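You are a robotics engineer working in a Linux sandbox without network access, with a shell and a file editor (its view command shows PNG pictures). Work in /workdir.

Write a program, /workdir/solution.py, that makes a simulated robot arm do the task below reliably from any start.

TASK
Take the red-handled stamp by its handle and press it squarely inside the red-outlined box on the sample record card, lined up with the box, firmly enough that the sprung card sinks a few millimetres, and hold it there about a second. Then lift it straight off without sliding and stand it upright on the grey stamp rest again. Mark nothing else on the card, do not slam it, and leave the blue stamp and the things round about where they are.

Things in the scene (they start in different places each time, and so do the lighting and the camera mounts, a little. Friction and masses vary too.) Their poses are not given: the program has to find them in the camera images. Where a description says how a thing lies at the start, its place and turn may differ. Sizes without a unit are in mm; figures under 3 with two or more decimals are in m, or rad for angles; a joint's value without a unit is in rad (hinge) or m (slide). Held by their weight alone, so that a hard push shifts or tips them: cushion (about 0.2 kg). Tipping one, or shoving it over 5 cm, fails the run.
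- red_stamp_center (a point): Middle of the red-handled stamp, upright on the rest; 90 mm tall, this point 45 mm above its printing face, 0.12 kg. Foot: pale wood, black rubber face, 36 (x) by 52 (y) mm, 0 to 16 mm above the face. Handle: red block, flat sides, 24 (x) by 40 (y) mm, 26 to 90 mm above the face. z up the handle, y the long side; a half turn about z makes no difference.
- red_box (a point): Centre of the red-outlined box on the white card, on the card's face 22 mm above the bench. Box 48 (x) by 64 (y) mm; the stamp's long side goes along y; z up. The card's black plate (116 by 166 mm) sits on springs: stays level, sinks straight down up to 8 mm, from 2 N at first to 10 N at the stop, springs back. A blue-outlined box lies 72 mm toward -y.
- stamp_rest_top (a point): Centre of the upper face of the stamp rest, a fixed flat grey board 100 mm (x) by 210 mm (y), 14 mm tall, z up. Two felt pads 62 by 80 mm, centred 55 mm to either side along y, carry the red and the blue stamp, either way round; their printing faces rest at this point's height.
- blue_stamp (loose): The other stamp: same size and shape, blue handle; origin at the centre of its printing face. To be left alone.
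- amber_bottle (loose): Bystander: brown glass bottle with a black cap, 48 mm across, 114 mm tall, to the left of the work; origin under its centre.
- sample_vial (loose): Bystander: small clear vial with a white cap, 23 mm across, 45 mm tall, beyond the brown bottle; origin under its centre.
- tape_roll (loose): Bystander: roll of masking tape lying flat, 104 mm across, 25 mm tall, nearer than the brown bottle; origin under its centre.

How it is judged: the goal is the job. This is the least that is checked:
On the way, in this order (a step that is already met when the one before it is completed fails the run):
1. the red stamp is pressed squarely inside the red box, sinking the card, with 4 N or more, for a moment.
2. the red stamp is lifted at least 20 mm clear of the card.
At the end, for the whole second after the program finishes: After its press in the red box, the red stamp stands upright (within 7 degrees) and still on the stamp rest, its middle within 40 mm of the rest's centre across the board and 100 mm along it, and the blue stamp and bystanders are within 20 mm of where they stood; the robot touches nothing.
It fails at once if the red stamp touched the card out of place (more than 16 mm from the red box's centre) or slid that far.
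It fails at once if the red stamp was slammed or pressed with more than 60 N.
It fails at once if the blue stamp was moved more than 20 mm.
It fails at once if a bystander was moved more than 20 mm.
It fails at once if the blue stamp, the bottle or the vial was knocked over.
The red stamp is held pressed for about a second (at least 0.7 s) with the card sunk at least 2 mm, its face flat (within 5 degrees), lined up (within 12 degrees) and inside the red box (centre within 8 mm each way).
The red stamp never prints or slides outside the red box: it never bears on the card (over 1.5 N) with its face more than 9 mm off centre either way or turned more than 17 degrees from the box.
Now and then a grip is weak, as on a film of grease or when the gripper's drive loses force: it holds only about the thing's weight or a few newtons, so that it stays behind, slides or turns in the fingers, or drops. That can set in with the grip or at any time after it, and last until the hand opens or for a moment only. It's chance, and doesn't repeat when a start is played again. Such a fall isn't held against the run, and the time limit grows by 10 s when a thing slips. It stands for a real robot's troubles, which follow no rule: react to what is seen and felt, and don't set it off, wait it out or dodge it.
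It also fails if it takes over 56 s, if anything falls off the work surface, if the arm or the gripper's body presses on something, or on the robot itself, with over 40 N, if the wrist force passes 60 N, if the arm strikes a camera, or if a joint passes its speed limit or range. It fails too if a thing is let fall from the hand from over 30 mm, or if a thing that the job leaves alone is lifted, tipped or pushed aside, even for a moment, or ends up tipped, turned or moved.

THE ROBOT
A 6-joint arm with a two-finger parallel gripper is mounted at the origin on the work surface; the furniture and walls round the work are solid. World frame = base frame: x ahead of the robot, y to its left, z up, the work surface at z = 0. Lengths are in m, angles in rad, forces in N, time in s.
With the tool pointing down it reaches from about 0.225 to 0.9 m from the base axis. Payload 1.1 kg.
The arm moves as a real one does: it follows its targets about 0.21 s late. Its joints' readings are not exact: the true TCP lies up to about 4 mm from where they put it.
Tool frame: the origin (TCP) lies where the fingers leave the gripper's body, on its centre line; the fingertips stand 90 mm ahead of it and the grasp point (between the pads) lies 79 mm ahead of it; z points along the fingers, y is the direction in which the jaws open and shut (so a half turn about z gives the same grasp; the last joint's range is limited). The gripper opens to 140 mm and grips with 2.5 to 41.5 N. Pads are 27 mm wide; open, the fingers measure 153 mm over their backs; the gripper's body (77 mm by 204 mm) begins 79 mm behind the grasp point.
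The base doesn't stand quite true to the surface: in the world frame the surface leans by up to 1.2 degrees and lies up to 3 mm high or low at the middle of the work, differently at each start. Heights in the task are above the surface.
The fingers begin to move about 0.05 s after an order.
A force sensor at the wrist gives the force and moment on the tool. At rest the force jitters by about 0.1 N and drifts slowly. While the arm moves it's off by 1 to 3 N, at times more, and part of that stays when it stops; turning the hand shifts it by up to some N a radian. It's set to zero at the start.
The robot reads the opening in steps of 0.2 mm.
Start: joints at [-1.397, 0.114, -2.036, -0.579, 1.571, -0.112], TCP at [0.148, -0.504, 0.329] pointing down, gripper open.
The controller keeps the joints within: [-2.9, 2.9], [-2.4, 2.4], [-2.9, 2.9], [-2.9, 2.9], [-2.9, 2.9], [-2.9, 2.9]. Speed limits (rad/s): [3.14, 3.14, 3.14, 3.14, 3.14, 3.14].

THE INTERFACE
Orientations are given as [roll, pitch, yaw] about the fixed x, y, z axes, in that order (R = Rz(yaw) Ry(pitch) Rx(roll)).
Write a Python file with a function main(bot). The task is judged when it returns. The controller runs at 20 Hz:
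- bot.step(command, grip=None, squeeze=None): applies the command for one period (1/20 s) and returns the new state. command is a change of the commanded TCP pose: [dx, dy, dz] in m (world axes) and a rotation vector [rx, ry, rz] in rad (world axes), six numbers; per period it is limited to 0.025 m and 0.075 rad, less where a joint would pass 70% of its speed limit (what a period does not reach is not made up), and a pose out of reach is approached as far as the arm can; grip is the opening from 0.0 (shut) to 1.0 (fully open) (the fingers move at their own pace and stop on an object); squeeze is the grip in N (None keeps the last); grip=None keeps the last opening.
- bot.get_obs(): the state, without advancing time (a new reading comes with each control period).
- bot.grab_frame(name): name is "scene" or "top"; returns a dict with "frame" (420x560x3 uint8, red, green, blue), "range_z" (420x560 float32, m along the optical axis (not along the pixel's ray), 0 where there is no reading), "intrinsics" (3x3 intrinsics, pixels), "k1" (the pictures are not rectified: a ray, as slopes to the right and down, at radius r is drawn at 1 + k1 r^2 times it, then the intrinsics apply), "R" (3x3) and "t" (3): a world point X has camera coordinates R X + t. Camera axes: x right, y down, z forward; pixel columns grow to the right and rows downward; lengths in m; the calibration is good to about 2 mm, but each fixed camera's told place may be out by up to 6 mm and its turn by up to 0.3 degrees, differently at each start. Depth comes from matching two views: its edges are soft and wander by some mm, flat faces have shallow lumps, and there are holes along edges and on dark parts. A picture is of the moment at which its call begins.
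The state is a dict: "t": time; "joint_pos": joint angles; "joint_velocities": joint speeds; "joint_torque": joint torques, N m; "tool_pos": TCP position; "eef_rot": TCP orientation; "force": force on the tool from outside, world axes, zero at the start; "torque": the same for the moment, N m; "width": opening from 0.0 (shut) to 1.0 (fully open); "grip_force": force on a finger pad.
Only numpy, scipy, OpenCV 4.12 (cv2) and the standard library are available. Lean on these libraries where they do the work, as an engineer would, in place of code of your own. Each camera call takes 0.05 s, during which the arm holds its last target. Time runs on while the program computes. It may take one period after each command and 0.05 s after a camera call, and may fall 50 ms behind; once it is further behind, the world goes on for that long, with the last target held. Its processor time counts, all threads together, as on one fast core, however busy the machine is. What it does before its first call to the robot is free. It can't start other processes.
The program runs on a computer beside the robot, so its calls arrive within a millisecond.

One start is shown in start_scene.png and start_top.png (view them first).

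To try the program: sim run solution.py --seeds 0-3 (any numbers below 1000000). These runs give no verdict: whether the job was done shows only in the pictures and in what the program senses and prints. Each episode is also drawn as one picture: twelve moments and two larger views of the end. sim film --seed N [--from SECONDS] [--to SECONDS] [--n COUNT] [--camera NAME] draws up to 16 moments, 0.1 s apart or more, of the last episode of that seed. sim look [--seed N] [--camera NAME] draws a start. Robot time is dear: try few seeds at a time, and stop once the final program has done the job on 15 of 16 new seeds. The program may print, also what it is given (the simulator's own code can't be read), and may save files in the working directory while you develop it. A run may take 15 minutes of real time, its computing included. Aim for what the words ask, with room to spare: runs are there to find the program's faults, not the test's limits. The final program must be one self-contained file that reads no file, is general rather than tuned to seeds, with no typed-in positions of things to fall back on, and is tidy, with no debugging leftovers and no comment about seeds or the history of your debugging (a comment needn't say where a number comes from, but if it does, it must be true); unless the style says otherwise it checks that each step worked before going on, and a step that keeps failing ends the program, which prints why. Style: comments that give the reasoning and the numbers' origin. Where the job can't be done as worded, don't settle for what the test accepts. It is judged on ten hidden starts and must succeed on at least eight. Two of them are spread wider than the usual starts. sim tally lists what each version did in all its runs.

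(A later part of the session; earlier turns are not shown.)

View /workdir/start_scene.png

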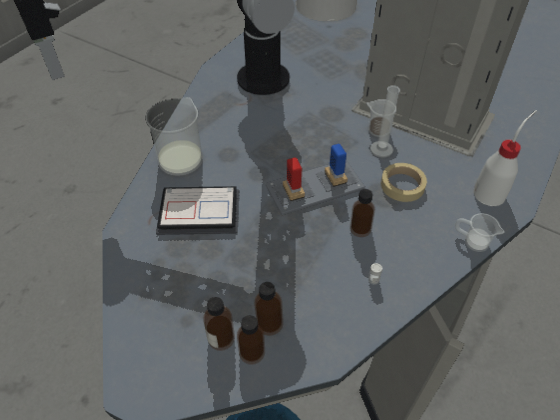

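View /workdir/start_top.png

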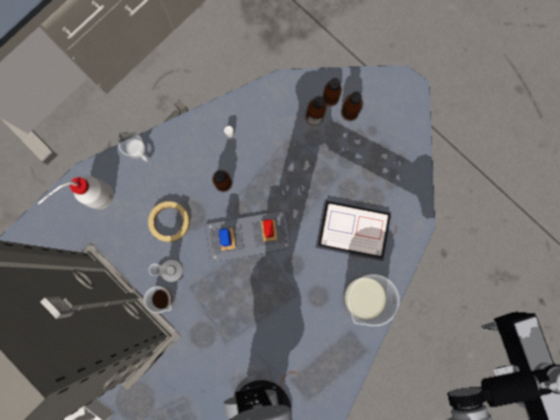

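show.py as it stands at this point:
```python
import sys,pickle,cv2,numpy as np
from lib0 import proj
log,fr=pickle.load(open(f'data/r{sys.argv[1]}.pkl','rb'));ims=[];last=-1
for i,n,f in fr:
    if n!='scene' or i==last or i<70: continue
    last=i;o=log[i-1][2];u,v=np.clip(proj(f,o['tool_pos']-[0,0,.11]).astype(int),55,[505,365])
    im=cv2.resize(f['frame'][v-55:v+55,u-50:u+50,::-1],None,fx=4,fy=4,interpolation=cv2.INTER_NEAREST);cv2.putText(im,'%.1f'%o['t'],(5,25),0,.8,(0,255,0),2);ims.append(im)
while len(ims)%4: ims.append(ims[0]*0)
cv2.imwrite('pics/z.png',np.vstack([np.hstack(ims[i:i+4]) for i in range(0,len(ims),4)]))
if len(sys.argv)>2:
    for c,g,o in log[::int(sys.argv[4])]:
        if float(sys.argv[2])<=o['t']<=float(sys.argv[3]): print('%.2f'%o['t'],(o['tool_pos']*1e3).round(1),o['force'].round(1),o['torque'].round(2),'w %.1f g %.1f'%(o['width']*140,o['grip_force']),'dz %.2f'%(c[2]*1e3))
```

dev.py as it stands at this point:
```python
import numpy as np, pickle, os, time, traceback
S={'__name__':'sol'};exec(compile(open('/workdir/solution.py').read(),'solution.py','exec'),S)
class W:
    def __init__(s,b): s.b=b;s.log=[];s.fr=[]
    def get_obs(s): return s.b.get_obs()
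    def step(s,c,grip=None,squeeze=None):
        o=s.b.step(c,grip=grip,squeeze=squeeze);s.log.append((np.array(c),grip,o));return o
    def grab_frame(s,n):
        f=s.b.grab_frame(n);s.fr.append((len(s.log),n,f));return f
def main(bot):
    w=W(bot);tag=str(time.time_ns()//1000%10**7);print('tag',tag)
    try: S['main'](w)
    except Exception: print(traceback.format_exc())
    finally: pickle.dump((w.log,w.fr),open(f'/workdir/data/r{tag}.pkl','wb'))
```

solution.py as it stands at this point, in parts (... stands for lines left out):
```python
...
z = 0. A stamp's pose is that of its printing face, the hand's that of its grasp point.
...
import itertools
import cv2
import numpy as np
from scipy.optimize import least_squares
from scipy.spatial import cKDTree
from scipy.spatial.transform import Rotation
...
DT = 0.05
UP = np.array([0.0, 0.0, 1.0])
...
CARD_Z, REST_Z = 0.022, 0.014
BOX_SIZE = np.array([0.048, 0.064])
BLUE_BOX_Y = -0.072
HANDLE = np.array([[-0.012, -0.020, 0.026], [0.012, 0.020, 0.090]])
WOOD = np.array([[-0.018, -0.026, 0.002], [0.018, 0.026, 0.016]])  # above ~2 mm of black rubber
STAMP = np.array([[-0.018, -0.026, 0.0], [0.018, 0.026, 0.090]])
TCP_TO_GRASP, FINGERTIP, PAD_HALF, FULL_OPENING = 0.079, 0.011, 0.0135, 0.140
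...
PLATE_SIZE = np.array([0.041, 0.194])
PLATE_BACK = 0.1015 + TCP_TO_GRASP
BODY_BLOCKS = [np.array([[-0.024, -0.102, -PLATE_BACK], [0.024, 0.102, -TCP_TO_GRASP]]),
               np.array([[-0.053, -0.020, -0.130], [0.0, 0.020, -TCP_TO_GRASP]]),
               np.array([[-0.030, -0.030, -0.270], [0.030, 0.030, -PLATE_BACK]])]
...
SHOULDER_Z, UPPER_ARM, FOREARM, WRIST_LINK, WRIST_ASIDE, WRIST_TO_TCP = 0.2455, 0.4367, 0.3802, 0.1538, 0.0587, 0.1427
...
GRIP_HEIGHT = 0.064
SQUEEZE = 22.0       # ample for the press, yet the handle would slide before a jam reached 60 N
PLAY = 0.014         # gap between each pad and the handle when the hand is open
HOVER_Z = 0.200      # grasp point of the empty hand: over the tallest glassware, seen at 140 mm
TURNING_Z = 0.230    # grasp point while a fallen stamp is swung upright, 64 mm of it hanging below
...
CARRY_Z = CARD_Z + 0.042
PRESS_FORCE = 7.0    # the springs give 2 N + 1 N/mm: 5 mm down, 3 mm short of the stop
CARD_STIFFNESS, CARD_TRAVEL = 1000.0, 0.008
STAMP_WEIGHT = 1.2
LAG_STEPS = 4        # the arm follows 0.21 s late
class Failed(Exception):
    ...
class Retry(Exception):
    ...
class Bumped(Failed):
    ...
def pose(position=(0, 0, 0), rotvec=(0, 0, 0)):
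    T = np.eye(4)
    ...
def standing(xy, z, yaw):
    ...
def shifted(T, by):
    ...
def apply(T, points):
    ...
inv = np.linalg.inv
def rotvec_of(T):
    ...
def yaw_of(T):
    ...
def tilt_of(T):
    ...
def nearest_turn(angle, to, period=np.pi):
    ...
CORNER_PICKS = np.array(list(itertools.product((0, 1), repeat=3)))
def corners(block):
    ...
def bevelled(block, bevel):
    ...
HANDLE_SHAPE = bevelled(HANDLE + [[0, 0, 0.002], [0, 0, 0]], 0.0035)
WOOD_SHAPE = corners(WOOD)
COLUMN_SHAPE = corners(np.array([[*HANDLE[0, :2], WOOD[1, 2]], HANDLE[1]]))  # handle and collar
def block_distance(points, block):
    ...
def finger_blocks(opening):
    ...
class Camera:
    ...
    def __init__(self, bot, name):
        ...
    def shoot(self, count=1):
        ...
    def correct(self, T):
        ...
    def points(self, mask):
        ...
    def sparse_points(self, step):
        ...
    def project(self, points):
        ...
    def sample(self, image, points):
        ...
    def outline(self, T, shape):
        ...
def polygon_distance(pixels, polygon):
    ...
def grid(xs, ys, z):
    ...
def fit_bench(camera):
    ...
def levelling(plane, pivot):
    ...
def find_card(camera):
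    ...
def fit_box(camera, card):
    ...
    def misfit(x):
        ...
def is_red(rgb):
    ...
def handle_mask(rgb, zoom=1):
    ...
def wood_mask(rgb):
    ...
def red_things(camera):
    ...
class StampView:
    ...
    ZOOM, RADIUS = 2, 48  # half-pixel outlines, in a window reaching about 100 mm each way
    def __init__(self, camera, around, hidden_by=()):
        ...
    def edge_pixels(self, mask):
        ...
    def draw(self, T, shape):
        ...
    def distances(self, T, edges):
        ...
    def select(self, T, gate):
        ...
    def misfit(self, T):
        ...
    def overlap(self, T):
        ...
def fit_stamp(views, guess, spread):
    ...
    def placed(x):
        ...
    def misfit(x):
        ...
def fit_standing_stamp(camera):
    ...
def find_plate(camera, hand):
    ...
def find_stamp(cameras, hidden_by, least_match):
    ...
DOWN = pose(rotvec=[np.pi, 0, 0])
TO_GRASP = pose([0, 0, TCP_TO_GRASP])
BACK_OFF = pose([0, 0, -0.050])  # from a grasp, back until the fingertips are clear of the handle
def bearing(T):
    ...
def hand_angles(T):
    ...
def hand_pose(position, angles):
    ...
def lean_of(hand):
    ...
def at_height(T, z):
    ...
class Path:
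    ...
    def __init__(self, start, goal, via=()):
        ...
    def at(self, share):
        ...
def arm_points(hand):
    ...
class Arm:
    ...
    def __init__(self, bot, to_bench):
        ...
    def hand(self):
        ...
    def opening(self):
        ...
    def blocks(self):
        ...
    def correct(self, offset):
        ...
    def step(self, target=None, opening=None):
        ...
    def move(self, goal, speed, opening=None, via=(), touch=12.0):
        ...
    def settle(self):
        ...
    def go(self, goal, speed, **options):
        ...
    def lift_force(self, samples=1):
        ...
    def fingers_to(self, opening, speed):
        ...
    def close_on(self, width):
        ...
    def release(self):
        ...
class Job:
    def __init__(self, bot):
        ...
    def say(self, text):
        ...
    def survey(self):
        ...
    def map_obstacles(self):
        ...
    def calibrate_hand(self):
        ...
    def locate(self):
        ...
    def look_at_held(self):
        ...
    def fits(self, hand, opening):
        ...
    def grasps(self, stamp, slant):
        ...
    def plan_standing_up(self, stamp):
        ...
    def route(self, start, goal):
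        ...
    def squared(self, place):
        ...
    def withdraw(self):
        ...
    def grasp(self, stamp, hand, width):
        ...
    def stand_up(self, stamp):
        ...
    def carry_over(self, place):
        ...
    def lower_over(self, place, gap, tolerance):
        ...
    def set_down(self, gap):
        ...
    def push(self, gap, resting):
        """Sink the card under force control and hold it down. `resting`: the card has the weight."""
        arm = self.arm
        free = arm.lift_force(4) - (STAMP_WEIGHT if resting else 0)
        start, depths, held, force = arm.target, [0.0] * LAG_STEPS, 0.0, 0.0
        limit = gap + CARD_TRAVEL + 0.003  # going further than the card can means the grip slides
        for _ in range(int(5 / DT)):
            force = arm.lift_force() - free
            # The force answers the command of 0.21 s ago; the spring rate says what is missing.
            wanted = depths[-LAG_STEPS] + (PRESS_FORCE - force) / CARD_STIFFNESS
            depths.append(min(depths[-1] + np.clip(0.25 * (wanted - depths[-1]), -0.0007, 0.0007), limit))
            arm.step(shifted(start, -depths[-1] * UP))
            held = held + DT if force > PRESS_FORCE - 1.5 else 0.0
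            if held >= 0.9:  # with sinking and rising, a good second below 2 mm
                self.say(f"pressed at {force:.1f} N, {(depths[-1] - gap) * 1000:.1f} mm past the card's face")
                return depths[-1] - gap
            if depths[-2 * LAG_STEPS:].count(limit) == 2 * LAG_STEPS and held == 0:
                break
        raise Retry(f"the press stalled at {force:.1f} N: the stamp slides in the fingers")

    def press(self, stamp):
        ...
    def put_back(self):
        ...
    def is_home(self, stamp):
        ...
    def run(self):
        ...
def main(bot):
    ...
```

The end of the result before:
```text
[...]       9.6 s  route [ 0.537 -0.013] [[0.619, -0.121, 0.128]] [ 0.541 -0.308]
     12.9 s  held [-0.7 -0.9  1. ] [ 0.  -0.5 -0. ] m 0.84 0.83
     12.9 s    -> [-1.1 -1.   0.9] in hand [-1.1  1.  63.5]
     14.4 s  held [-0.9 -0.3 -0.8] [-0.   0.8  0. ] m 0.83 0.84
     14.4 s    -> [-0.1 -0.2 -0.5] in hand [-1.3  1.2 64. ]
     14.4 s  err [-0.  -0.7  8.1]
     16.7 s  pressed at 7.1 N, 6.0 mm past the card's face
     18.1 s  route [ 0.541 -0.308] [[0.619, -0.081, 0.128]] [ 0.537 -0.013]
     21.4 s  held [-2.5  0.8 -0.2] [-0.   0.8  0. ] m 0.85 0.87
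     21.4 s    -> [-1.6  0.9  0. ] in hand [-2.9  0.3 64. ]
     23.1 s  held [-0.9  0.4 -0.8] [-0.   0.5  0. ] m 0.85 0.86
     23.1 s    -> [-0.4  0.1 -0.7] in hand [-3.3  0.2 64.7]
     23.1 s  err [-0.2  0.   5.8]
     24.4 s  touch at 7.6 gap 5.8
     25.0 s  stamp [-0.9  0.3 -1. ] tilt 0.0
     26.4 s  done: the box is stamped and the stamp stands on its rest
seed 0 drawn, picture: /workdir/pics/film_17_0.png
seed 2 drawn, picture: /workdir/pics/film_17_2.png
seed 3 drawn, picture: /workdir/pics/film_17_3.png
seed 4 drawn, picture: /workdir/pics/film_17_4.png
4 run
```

```bash
cd /workdir; python3 show.py 1011588 14.0 16.2 2; sim film --seed 0 --from 14 --to 16.4 --n 4
sed -i 's/limit = gap + CARD_TRAVEL + 0.003  # going further than the card can means the grip slides/limit = gap + CARD_TRAVEL + 0.005  # this far beyond the stop, gap error and all, the grip must be sliding/' solution.py
cat > mkfault.py <<'E'
import sys
# test wrapper: t0,duration,kind  (open = fingers open a little; weak = least squeeze until the hand opens)
name,t0,dur,kind=sys.argv[1],float(sys.argv[2]),float(sys.argv[3]),sys.argv[4]
s=open('dev.py').read().replace("        o=s.b.step(",f"""        t=s.b.get_obs()['t']
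        if {t0}<=t<{t0+dur}:
            if '{kind}'=='open': grip=0.34
            else: squeeze=2.5
        elif {t0}<=t<{t0+dur}+.06 and '{kind}'=='open': grip=0.0
        o=s.b.step(""")
open(name,'w').write(s)
E
python3 mkfault.py f1.py 10.2 .4 open; python3 mkfault.py f2.py 14 3.5 weak; sim run f1.py --seeds 0,3,4 ; sim run f2.py --seeds 3
```

```text
14.08 [ 588.4 -365.5  163.1] [-1.   0.1 -0.8] [-0.    0.04  0.01] w 40.1 g 22.0 dz -0.70
14.18 [ 588.4 -365.4  161.8] [-1.   0.1 -1.1] [-0.    0.01  0.01] w 40.1 g 22.0 dz -0.70
14.28 [ 588.6 -365.4  160.7] [-1.7  0.4  1.2] [ 0.1   0.3  -0.02] w 40.1 g 22.0 dz -0.70
14.38 [ 588.8 -365.5  159.8] [-1.8  0.3  2.1] [0.15 0.32 0.  ] w 40.1 g 22.0 dz -0.47
14.48 [ 588.9 -365.5  158.7] [-2.1  0.9  3.3] [ 0.2  0.4 -0. ] w 40.1 g 22.0 dz -0.49
14.58 [ 588.9 -365.5  157.6] [-2.   1.1  3.9] [ 0.24  0.43 -0.02] w 40.1 g 22.0 dz -0.17
14.68 [ 588.9 -365.5  156.8] [-2.3  1.3  4.9] [ 0.28  0.44 -0.01] w 40.1 g 22.0 dz -0.16
14.78 [ 588.9 -365.5  156.2] [-2.3  1.4  5.6] [ 0.32  0.46 -0.01] w 40.1 g 22.0 dz -0.00
14.88 [ 588.9 -365.5  155.9] [-2.5  1.4  5.6] [0.33 0.49 0.01] w 40.1 g 22.0 dz -0.05
14.98 [ 588.9 -365.5  155.8] [-2.5  1.6  5.8] [0.36 0.51 0.01] w 40.1 g 22.0 dz 0.02
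15.08 [ 588.9 -365.5  155.7] [-2.6  1.8  5.9] [0.36 0.49 0.01] w 40.1 g 22.0 dz 0.03
15.18 [ 588.9 -365.5  155.7] [-2.5  1.7  5.9] [0.36 0.5  0.  ] w 40.1 g 22.0 dz 0.03
15.28 [ 588.9 -365.5  155.7] [-2.4  1.7  5.9] [0.36 0.51 0.01] w 40.1 g 22.0 dz 0.01
15.38 [ 588.9 -365.5  155.7] [-2.5  1.6  5.9] [ 0.37  0.52 -0.01] w 40.1 g 22.0 dz 0.03
15.48 [ 588.9 -365.5  155.7] [-2.6  1.7  5.9] [ 0.38  0.5  -0.01] w 40.1 g 22.0 dz 0.03
15.58 [ 588.9 -365.5  155.7] [-2.5  1.6  5.9] [ 0.37  0.5  -0.  ] w 40.1 g 22.0 dz 0.31
15.68 [ 588.9 -365.5  155.7] [-2.4  1.6  5.9] [ 0.35  0.51 -0.  ] w 40.1 g 22.0 dz 1.38
15.78 [ 588.9 -365.5  155.9] [-1.8  1.4  5.4] [0.28 0.43 0.01] w 40.1 g 22.0 dz 1.81
15.88 [ 588.6 -365.3  157.5] [-0.2 -0.3  3.6] [-0.12  0.04  0.01] w 40.1 g 22.0 dz 1.38
15.98 [ 588.5 -365.2  160.1] [ 0.1 -1.1  1.5] [-0.28 -0.13  0.  ] w 40.1 g 22.0 dz 0.31
16.08 [ 587.8 -364.8  161.6] [-0.5 -0.4 -1.4] [-0.02  0.04 -0.01] w 40.1 g 22.0 dz 1.72
16.18 [ 587.6 -364.6  163.1] [-0.9 -0.3 -1.5] [0.01 0.02 0.01] w 40.1 g 22.0 dz 3.63
picture: /workdir/pics/part_0_0.png
seed 0: ran (32.92 s, 0.28 s of it while the program computed)
  peaks (forces smoothed over 0.04 s; joint_speed as a share of its limit): {'wrist_N': 13.26, 'joint_speed': 0.36}
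  printed:
    tag 6344478
      2.9 s  plate [array([-2. ,  2.4,  6. ]), array([-0.8,  2.8,  6.5])]
      8.8 s  route [ 0.488 -0.132] [[0.497, -0.326, 0.129]] [ 0.586 -0.361]
     10.8 s  the stamp has left the fingers
     11.2 s  stamp [   7.1 -166.5  -13.1] tilt 0.0
     17.2 s  route [ 0.495 -0.299] [[0.54, -0.33, 0.129]] [ 0.586 -0.361]
     18.6 s  held [ 0.8  0.1 -1.4] [ 0.  -0.5  0. ] m 0.85 0.85
     18.6 s    -> [ 0.2  0.4 -1.1] in hand [-0.9  0.4 65.9]
     20.0 s  held [ 0.8 -0.2 -0.8] [ 0.  -0.9  0. ] m 0.84 0.85
     20.0 s    -> [ 0.1 -0.2 -0.6] in hand [-1.   0.2 66.6]
     20.0 s  err [-0.5  0.4  8.6]
     22.4 s  pressed at 7.1 N, 7.2 mm past the card's face
     23.8 s  route [ 0.586 -0.36 ] [[0.497, -0.287, 0.131]] [ 0.489 -0.133]
     26.5 s  held [-0.9 -1.3  1.5] [ 0.  -0.4  0. ] m 0.83 0.84
     26.5 s    -> [-1.1 -1.3  1.6] in hand [ 0.1 -1.1 65. ]
     28.3 s  held [ 1.1 -0.7 -1.4] [-0. -0.  0.] m 0.85 0.85
     28.3 s    -> [ 0.9 -0.6 -1.3] in hand [-0.8 -1.8 66.3]
     28.3 s  err [ 0.6 -0.   5.8]
     29.6 s  touch at 8.0 gap 5.8
     30.2 s  stamp [-0.3 -0.2 -0.3] tilt 0.0
     31.6 s  done: the box is stamped and the stamp stands on its rest
seed 3: ran (34.58 s, 0.23 s of it while the program computed)
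  peaks (forces smoothed over 0.04 s; joint_speed as a share of its limit): {'wrist_N': 7.43, 'joint_speed': 0.37}
  printed:
    tag 6506955
      2.5 s  plate [array([-1.1, -0.2,  0.3]), array([ 2.3, -1. ,  1.9])]
      8.7 s  route [ 0.52  -0.326] [[0.661, -0.243, 0.128]] [ 0.562 -0.08 ]
     10.8 s  the stamp has left the fingers
     11.2 s  stamp [130.2  79.8 -13.6] tilt 0.0
     17.7 s  route [ 0.65  -0.246] [[0.566, -0.123, 0.128]] [ 0.562 -0.08 ]
     19.8 s  held [ 0.8 -0.  -0.6] [ 0.   1.7 -0. ] m 0.88 0.84
     19.8 s    -> [ 2.4 -0.4 -0.8] in hand [-2.5 -0.4 65.1]
     21.2 s  held [ 0.2  0.1 -0.4] [0.  0.1 0. ] m 0.89 0.89
     21.2 s    -> [ 0.2  0.1 -0.3] in hand [-2.8 -0.4 65.4]
     21.2 s  err [0.1 0.2 8.2]
     23.4 s  pressed at 7.2 N, 5.6 mm past the card's face
     24.8 s  route [ 0.562 -0.08 ] [[0.661, -0.243, 0.129]] [ 0.52  -0.326]
     28.2 s  held [-2.2  1.4  1.5] [-0.   0.6  0. ] m 0.86 0.85
     28.2 s    -> [-1.6  1.5  1.3] in hand [-1.2  1.1 64.1]
     30.0 s  held [-0.1  0.7 -0.2] [-0.  -0.1 -0. ] m 0.88 0.88
     30.0 s    -> [-0.2  0.6 -0.1] in hand [-0.9  1.7 64.3]
     30.0 s  err [-0.5  0.8  6.4]
     31.2 s  touch at 7.6 gap 6.4
     31.9 s  stamp [-0.1 -1.1 -0.5] tilt 0.0
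     33.3 s  done: the box is stamped and the stamp stands on its rest
seed 4: ran (33.99 s, 0.64 s of it while the program computed)
  peaks (forces smoothed over 0.04 s; joint_speed as a share of its limit): {'wrist_N': 2.64, 'joint_speed': 0.69}
  printed:
    tag 6399752
      3.4 s  plate [array([-4.8,  0.1,  1.6]), array([-5.2,  1.1,  3.2])]
      9.6 s  route [ 0.537 -0.013] [[0.619, -0.121, 0.129]] [ 0.541 -0.308]
     10.8 s  the stamp has left the fingers
     14.9 s  stamp [ 74.9 -45.3   8. ] tilt 81.7
     14.9 s  stand up: lean 22 w 0.024 at [ 0.537 -0.013  0.014] [ 22.  -0. -18.]
     25.6 s  held [ 2.3 12.  -3.7] [15.5 -0.   0. ] m 0.66 0.86
     25.6 s    -> [ 2.3 12.  -3.7] in hand [-64.7  -2.3  23.6]
    stopped: the arm cannot reach its target
seed 0 drawn, picture: /workdir/pics/film_20_0.png
seed 3 drawn, picture: /workdir/pics/film_20_3.png
seed 4 drawn, picture: /workdir/pics/film_20_4.png
3 run
seed 3: ran (27.07 s, 0.12 s of it while the program computed)
  peaks (forces smoothed over 0.04 s; joint_speed as a share of its limit): {'wrist_N': 9.47, 'joint_speed': 0.37}
  printed:
    tag 6987700
      2.5 s  plate [array([-1.1, -0.2,  0.3]), array([ 2.3, -1. ,  1.9])]
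      8.7 s  route [ 0.52  -0.326] [[0.661, -0.243, 0.128]] [ 0.562 -0.08 ]
     12.2 s  held [ 1.9  1.2 -0.5] [-0.   1.3 -0. ] m 0.85 0.84
     12.2 s    -> [ 3.1  0.2 -0.8] in hand [-3.4  0.2 65. ]
     13.6 s  held [-0.7  0.1  0.8] [-0.   0.2 -0. ] m 0.88 0.87
     13.6 s    -> [-0.4  0.   0.7] in hand [-3.   0.3 64.3]
     13.6 s  err [-0.5  0.2  9.3]
     15.9 s  pressed at 5.9 N, 7.5 mm past the card's face
     17.3 s  route [ 0.562 -0.08 ] [[0.661, -0.243, 0.128]] [ 0.52  -0.326]
     20.7 s  held [-2.6  0.6  5.4] [-0.   0.6 -0. ] m 0.87 0.85
     20.7 s    -> [-2.   0.8  5.3] in hand [-1.  1. 59.]
     22.6 s  held [ 0.3  0.7 -1. ] [ 0.   0.2 -0. ] m 0.88 0.88
     22.6 s    -> [ 0.4  0.7 -0.9] in hand [-1.4  1.7 59.9]
     22.6 s  err [0.3 1.1 5.5]
     23.8 s  touch at 6.8 gap 5.5
     24.4 s  stamp [-0.7 -0.7 -0.8] tilt 0.0
     25.8 s  done: the box is stamped and the stamp stands on its rest
seed 3 drawn, picture: /workdir/pics/film_21_3.png
1 run
```

View /workdir/pics/part_0_0.png

View /workdir/pics/film_20_4.png

```bash
cd /workdir; python3 - <<'E'
import pickle,numpy as np
np.set_printoptions(precision=2,suppress=True,linewidth=170)
log,fr=pickle.load(open('data/r6399752.pkl','rb'))
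for c,g,o in log[::8]:
    if o['t']>14: print('%.1f'%o['t'],o['joint_pos'],o['joint_velocities'].round(1),o['tool_pos'],o['force'].round(1),round(o['width']*140))
E
```

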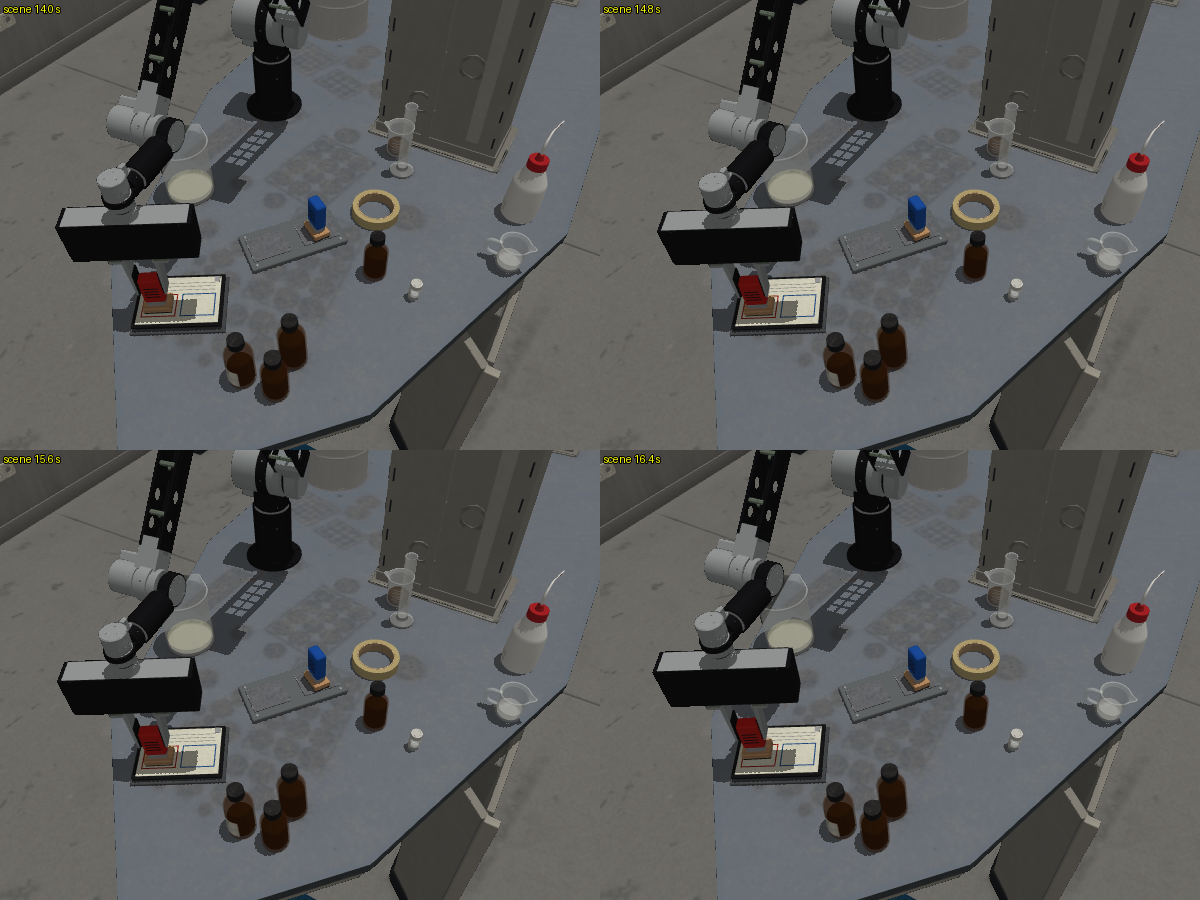

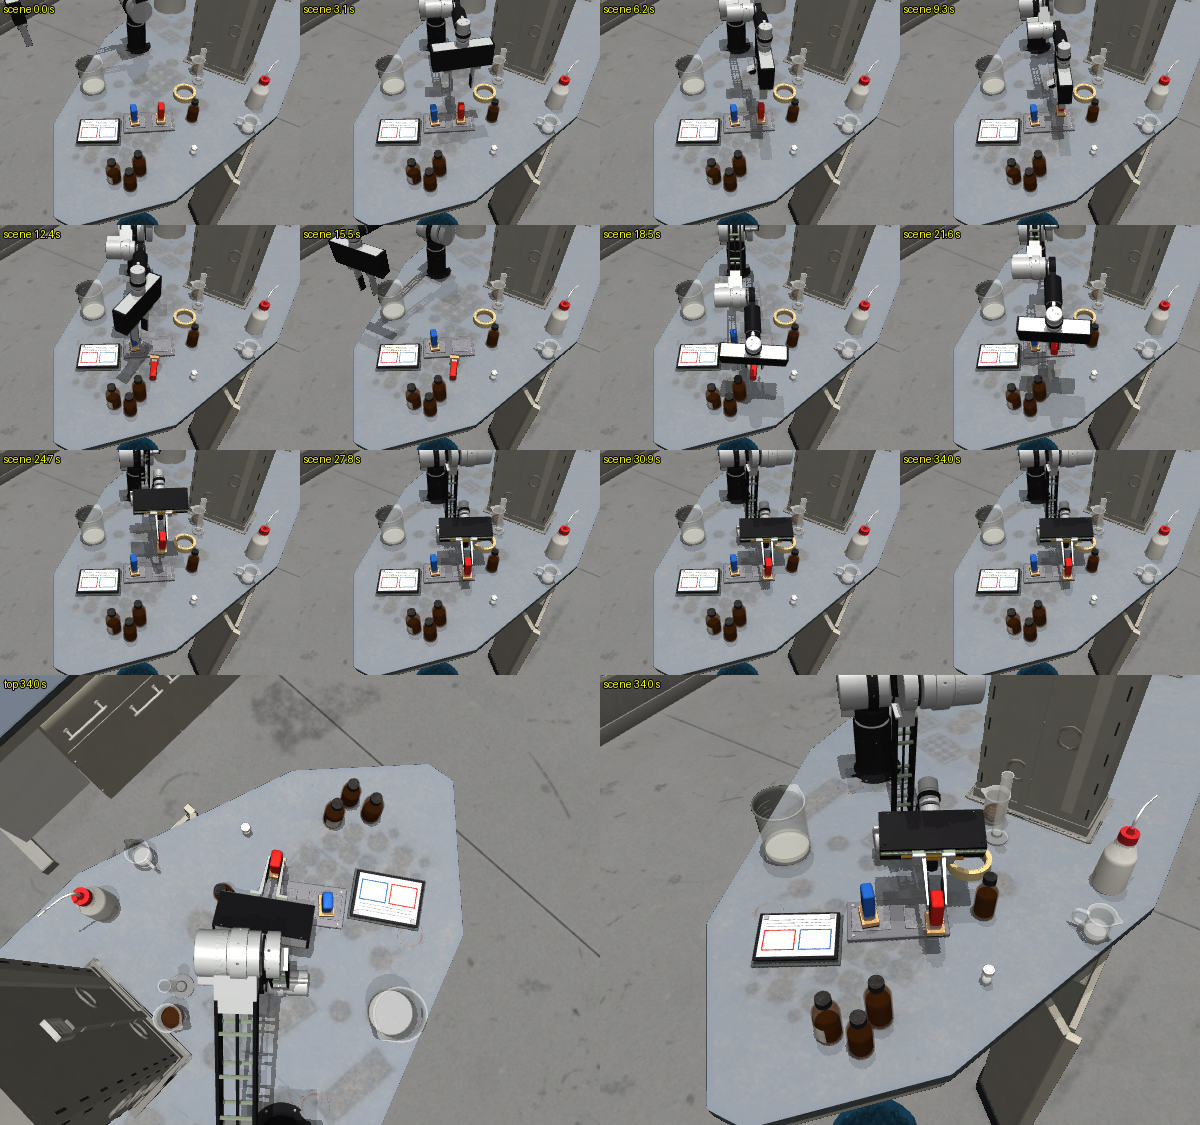

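```text
14.4 [-0.78  0.1  -2.08 -0.6   1.56 -0.17] [-0.3 -0.1 -0.   0.  -0.   0.4] [ 0.4  -0.32  0.32] [ 0.  -0.8  0.2] 52
14.8 [-0.83  0.09 -2.09 -0.59  1.56 -0.1 ] [-0. -0. -0.  0.  0.  0.] [ 0.38 -0.33  0.32] [ 0.4 -0.5 -0.1] 52
15.6 [-0.83  0.09 -2.08 -0.59  1.56 -0.09] [ 0.1  0.   0.   0.1 -0.   0. ] [ 0.38 -0.33  0.32] [-0.4 -0.8 -0.1] 52
16.0 [-0.71  0.14 -2.01 -0.52  1.55 -0.04] [ 0.4  0.2  0.3  0.3 -0.   0.2] [ 0.43 -0.3   0.32] [ 0.4 -0.7 -1.3] 52
16.4 [-0.51  0.29 -1.82 -0.36  1.56  0.04] [0.5 0.5 0.7 0.5 0.  0.2] [ 0.53 -0.23  0.3 ] [ 0.1  0.4 -1.2] 52
16.8 [-0.32  0.5  -1.51 -0.14  1.58  0.08] [0.4 0.5 0.8 0.6 0.  0.1] [ 0.64 -0.15  0.28] [ 1.8  0.1 -0.3] 52
17.2 [-0.22  0.67 -1.25  0.03  1.59  0.09] [0.1 0.2 0.4 0.3 0.  0. ] [ 0.71 -0.1   0.27] [0.5 0.6 0.4] 52
17.6 [-0.21  0.7  -1.19  0.07  1.6   0.09] [0. 0. 0. 0. 0. 0.] [ 0.73 -0.09  0.27] [0.6 0.1 0.2] 52
18.0 [-0.21  0.71 -1.2   0.05  1.6   0.09] [ 0.   0.1 -0.1 -0.2  0.  -0. ] [ 0.73 -0.09  0.26] [ 0.7  0.5 -0. ] 52
18.4 [-0.21  0.76 -1.27 -0.08  1.6   0.09] [-0.   0.2 -0.2 -0.4  0.   0. ] [ 0.73 -0.09  0.2 ] [ 0.3 -1.7 -1.9] 52
18.8 [-0.21  0.82 -1.31 -0.17  1.6   0.09] [ 0.   0.  -0.  -0.1  0.  -0. ] [ 0.73 -0.09  0.15] [ 0.3 -0.1 -0. ] 52
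19.2 [-0.21  0.83 -1.36 -0.23  1.6   0.09] [ 0.   0.1 -0.2 -0.2  0.  -0. ] [ 0.72 -0.09  0.13] [ 1.2 -0.1 -0.4] 52
19.6 [-0.21  0.85 -1.41 -0.29  1.6   0.09] [ 0.   0.  -0.  -0.1  0.   0. ] [ 0.71 -0.09  0.1 ] [ 0.4 -0.3 -0.1] 52
20.0 [-0.21  0.85 -1.41 -0.3   1.6   0.09] [ 0. -0. -0. -0.  0. -0.] [ 0.71 -0.09  0.1 ] [ 0.4 -0.1  0.1] 44
20.4 [-0.21  0.85 -1.41 -0.3   1.6   0.09] [ 0.  0.  0. -0.  0. -0.] [ 0.71 -0.09  0.1 ] [ 0.4 -0.1  0.2] 24
20.8 [-0.21  0.85 -1.41 -0.29  1.6   0.09] [-0.  -0.1 -0.   0.1 -0.  -0. ] [ 0.71 -0.09  0.1 ] [ 0.4 -0.7 -1.9] 24
21.2 [-0.21  0.77 -1.38 -0.19  1.6   0.09] [ 0.  -0.3  0.2  0.4 -0.   0. ] [ 0.71 -0.09  0.16] [-0.2 -0.3 -1.3] 24
21.6 [-0.21  0.67 -1.29  0.    1.6   0.1 ] [ 0.  -0.2  0.3  0.4  0.   0. ] [ 0.71 -0.09  0.25] [-0.9  0.5 -0.3] 24
22.0 [-0.21  0.63 -1.23  0.09  1.6   0.1 ] [ 0.  -0.1 -0.1 -0.   0.   0. ] [ 0.71 -0.09  0.3 ] [ 0.1 -0.2 -0.2] 24
22.4 [-0.2   0.52 -1.44 -0.16  1.58  0.1 ] [ 0.1 -0.5 -0.9 -1.2 -0.1  0. ] [ 0.68 -0.07  0.3 ] [ 2.1 -0.6 -2. ] 24
22.8 [-0.17  0.34 -1.89 -0.81  1.55  0.09] [ 0.1 -0.3 -1.2 -2.  -0.1 -0. ] [ 0.62 -0.05  0.31] [-1.2 -0.3  1.5] 24
23.2 [-0.13  0.35 -2.28 -1.66  1.52  0.06] [ 0.1  0.4 -0.7 -2.1 -0.1 -0.1] [ 0.55 -0.02  0.29] [ 0.7  0.4 -1. ] 24
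23.6 [-0.11  0.57 -2.44 -2.36  1.51  0.04] [ 0.   0.5 -0.2 -1.2 -0.  -0. ] [ 0.49 -0.01  0.28] [ 0.1  0.2 -2. ] 24
24.0 [-0.1   0.65 -2.46 -2.57  1.5   0.03] [ 0.   0.  -0.  -0.1 -0.  -0. ] [ 0.48 -0.    0.27] [ 0.1 -0.5 -1.2] 24
24.4 [-0.1   0.66 -2.46 -2.58  1.5   0.03] [ 0.  0.  0. -0.  0.  0.] [ 0.48 -0.    0.27] [ 0.3 -0.2 -1. ] 24
24.8 [-0.1   0.78 -2.45 -2.69  1.5   0.03] [ 0.   0.6  0.1 -0.5  0.  -0. ] [ 0.48 -0.    0.23] [ 1.9 -0.1 -0.2] 24
25.2 [-0.1   1.01 -2.39 -2.85  1.5   0.03] [-0.   0.4  0.1 -0.3  0.  -0. ] [ 0.48 -0.    0.17] [ 0.4 -0.1 -0.9] 24
25.6 [-0.1   1.07 -2.36 -2.89  1.5   0.03] [-0.  0.  0. -0.  0. -0.] [ 0.48 -0.    0.15] [ 0.2 -0.4 -1.1] 24
26.2 [-0.09  1.08 -2.29 -2.9   1.48  0.03] [ 0.1  0.   0.6 -0.  -0.2  0. ] [0.5  0.   0.16] [-0.1  0.  -1.6] 24
26.6 [-0.07  1.09 -2.17 -2.9   1.45  0.03] [ 0.   0.1  0.1 -0.  -0.  -0. ] [0.53 0.01 0.17] [ 0.3 -0.2 -0.9] 24
27.0 [-0.06  1.11 -2.15 -2.9   1.45  0.03] [ 0.  0.  0. -0. -0.  0.] [0.54 0.01 0.16] [-0.1  0.1 -0.9] 24
27.4 [-0.06  1.11 -2.15 -2.9   1.45  0.03] [-0.  0.  0.  0. -0.  0.] [0.54 0.01 0.16] [ 0.1 -0.  -0.9] 24
27.8 [-0.06  1.11 -2.14 -2.9   1.45  0.03] [ 0.  0.  0.  0. -0. -0.] [0.54 0.01 0.16] [ 0.1 -0.1 -1. ] 24
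28.2 [-0.06  1.11 -2.14 -2.9   1.45  0.03] [ 0.  0.  0. -0. -0. -0.] [0.54 0.01 0.16] [-0.1 -0.  -1. ] 24
28.6 [-0.06  1.11 -2.14 -2.9   1.44  0.03] [ 0.  0.  0.  0. -0.  0.] [0.54 0.01 0.16] [ 0.  -0.1 -1. ] 24
29.0 [-0.06  1.12 -2.14 -2.9   1.44  0.04] [ 0.  0.  0.  0. -0.  0.] [0.54 0.01 0.15] [-0.1 -0.1 -1. ] 24
29.4 [-0.06  1.12 -2.14 -2.9   1.44  0.04] [ 0.  0.  0.  0. -0.  0.] [0.54 0.01 0.15] [ 0.1 -0.1 -1. ] 24
29.8 [-0.06  1.12 -2.14 -2.9   1.44  0.04] [-0.  0.  0. -0.  0.  0.] [0.54 0.01 0.15] [ 0.1 -0.1 -1. ] 24
30.2 [-0.06  1.12 -2.14 -2.9   1.44  0.04] [ 0.  0. -0.  0. -0.  0.] [0.54 0.01 0.15] [-0.  -0.2 -1. ] 24
30.6 [-0.06  1.12 -2.14 -2.9   1.44  0.04] [ 0. -0. -0.  0. -0.  0.] [0.54 0.01 0.15] [ 0.  -0.2 -1.1] 24
31.0 [-0.06  1.12 -2.14 -2.9   1.44  0.04] [ 0.  0.  0.  0. -0.  0.] [0.54 0.01 0.15] [-0.1 -0.1 -1.1] 24
31.4 [-0.06  1.12 -2.14 -2.9   1.44  0.04] [ 0. -0. -0. -0. -0.  0.] [0.54 0.01 0.15] [-0.  -0.1 -1.1] 24
31.8 [-0.06  1.12 -2.14 -2.9   1.44  0.04] [ 0. -0. -0. -0.  0. -0.] [0.54 0.01 0.15] [-0.1 -0.2 -1.3] 24
32.2 [-0.06  1.12 -2.14 -2.9   1.44  0.04] [ 0. -0.  0.  0.  0.  0.] [0.54 0.01 0.15] [-0.  -0.2 -1.1] 24
32.6 [-0.06  1.12 -2.14 -2.9   1.44  0.04] [-0.  0.  0.  0.  0.  0.] [0.54 0.01 0.15] [-0.1 -0.2 -1.1] 24
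```

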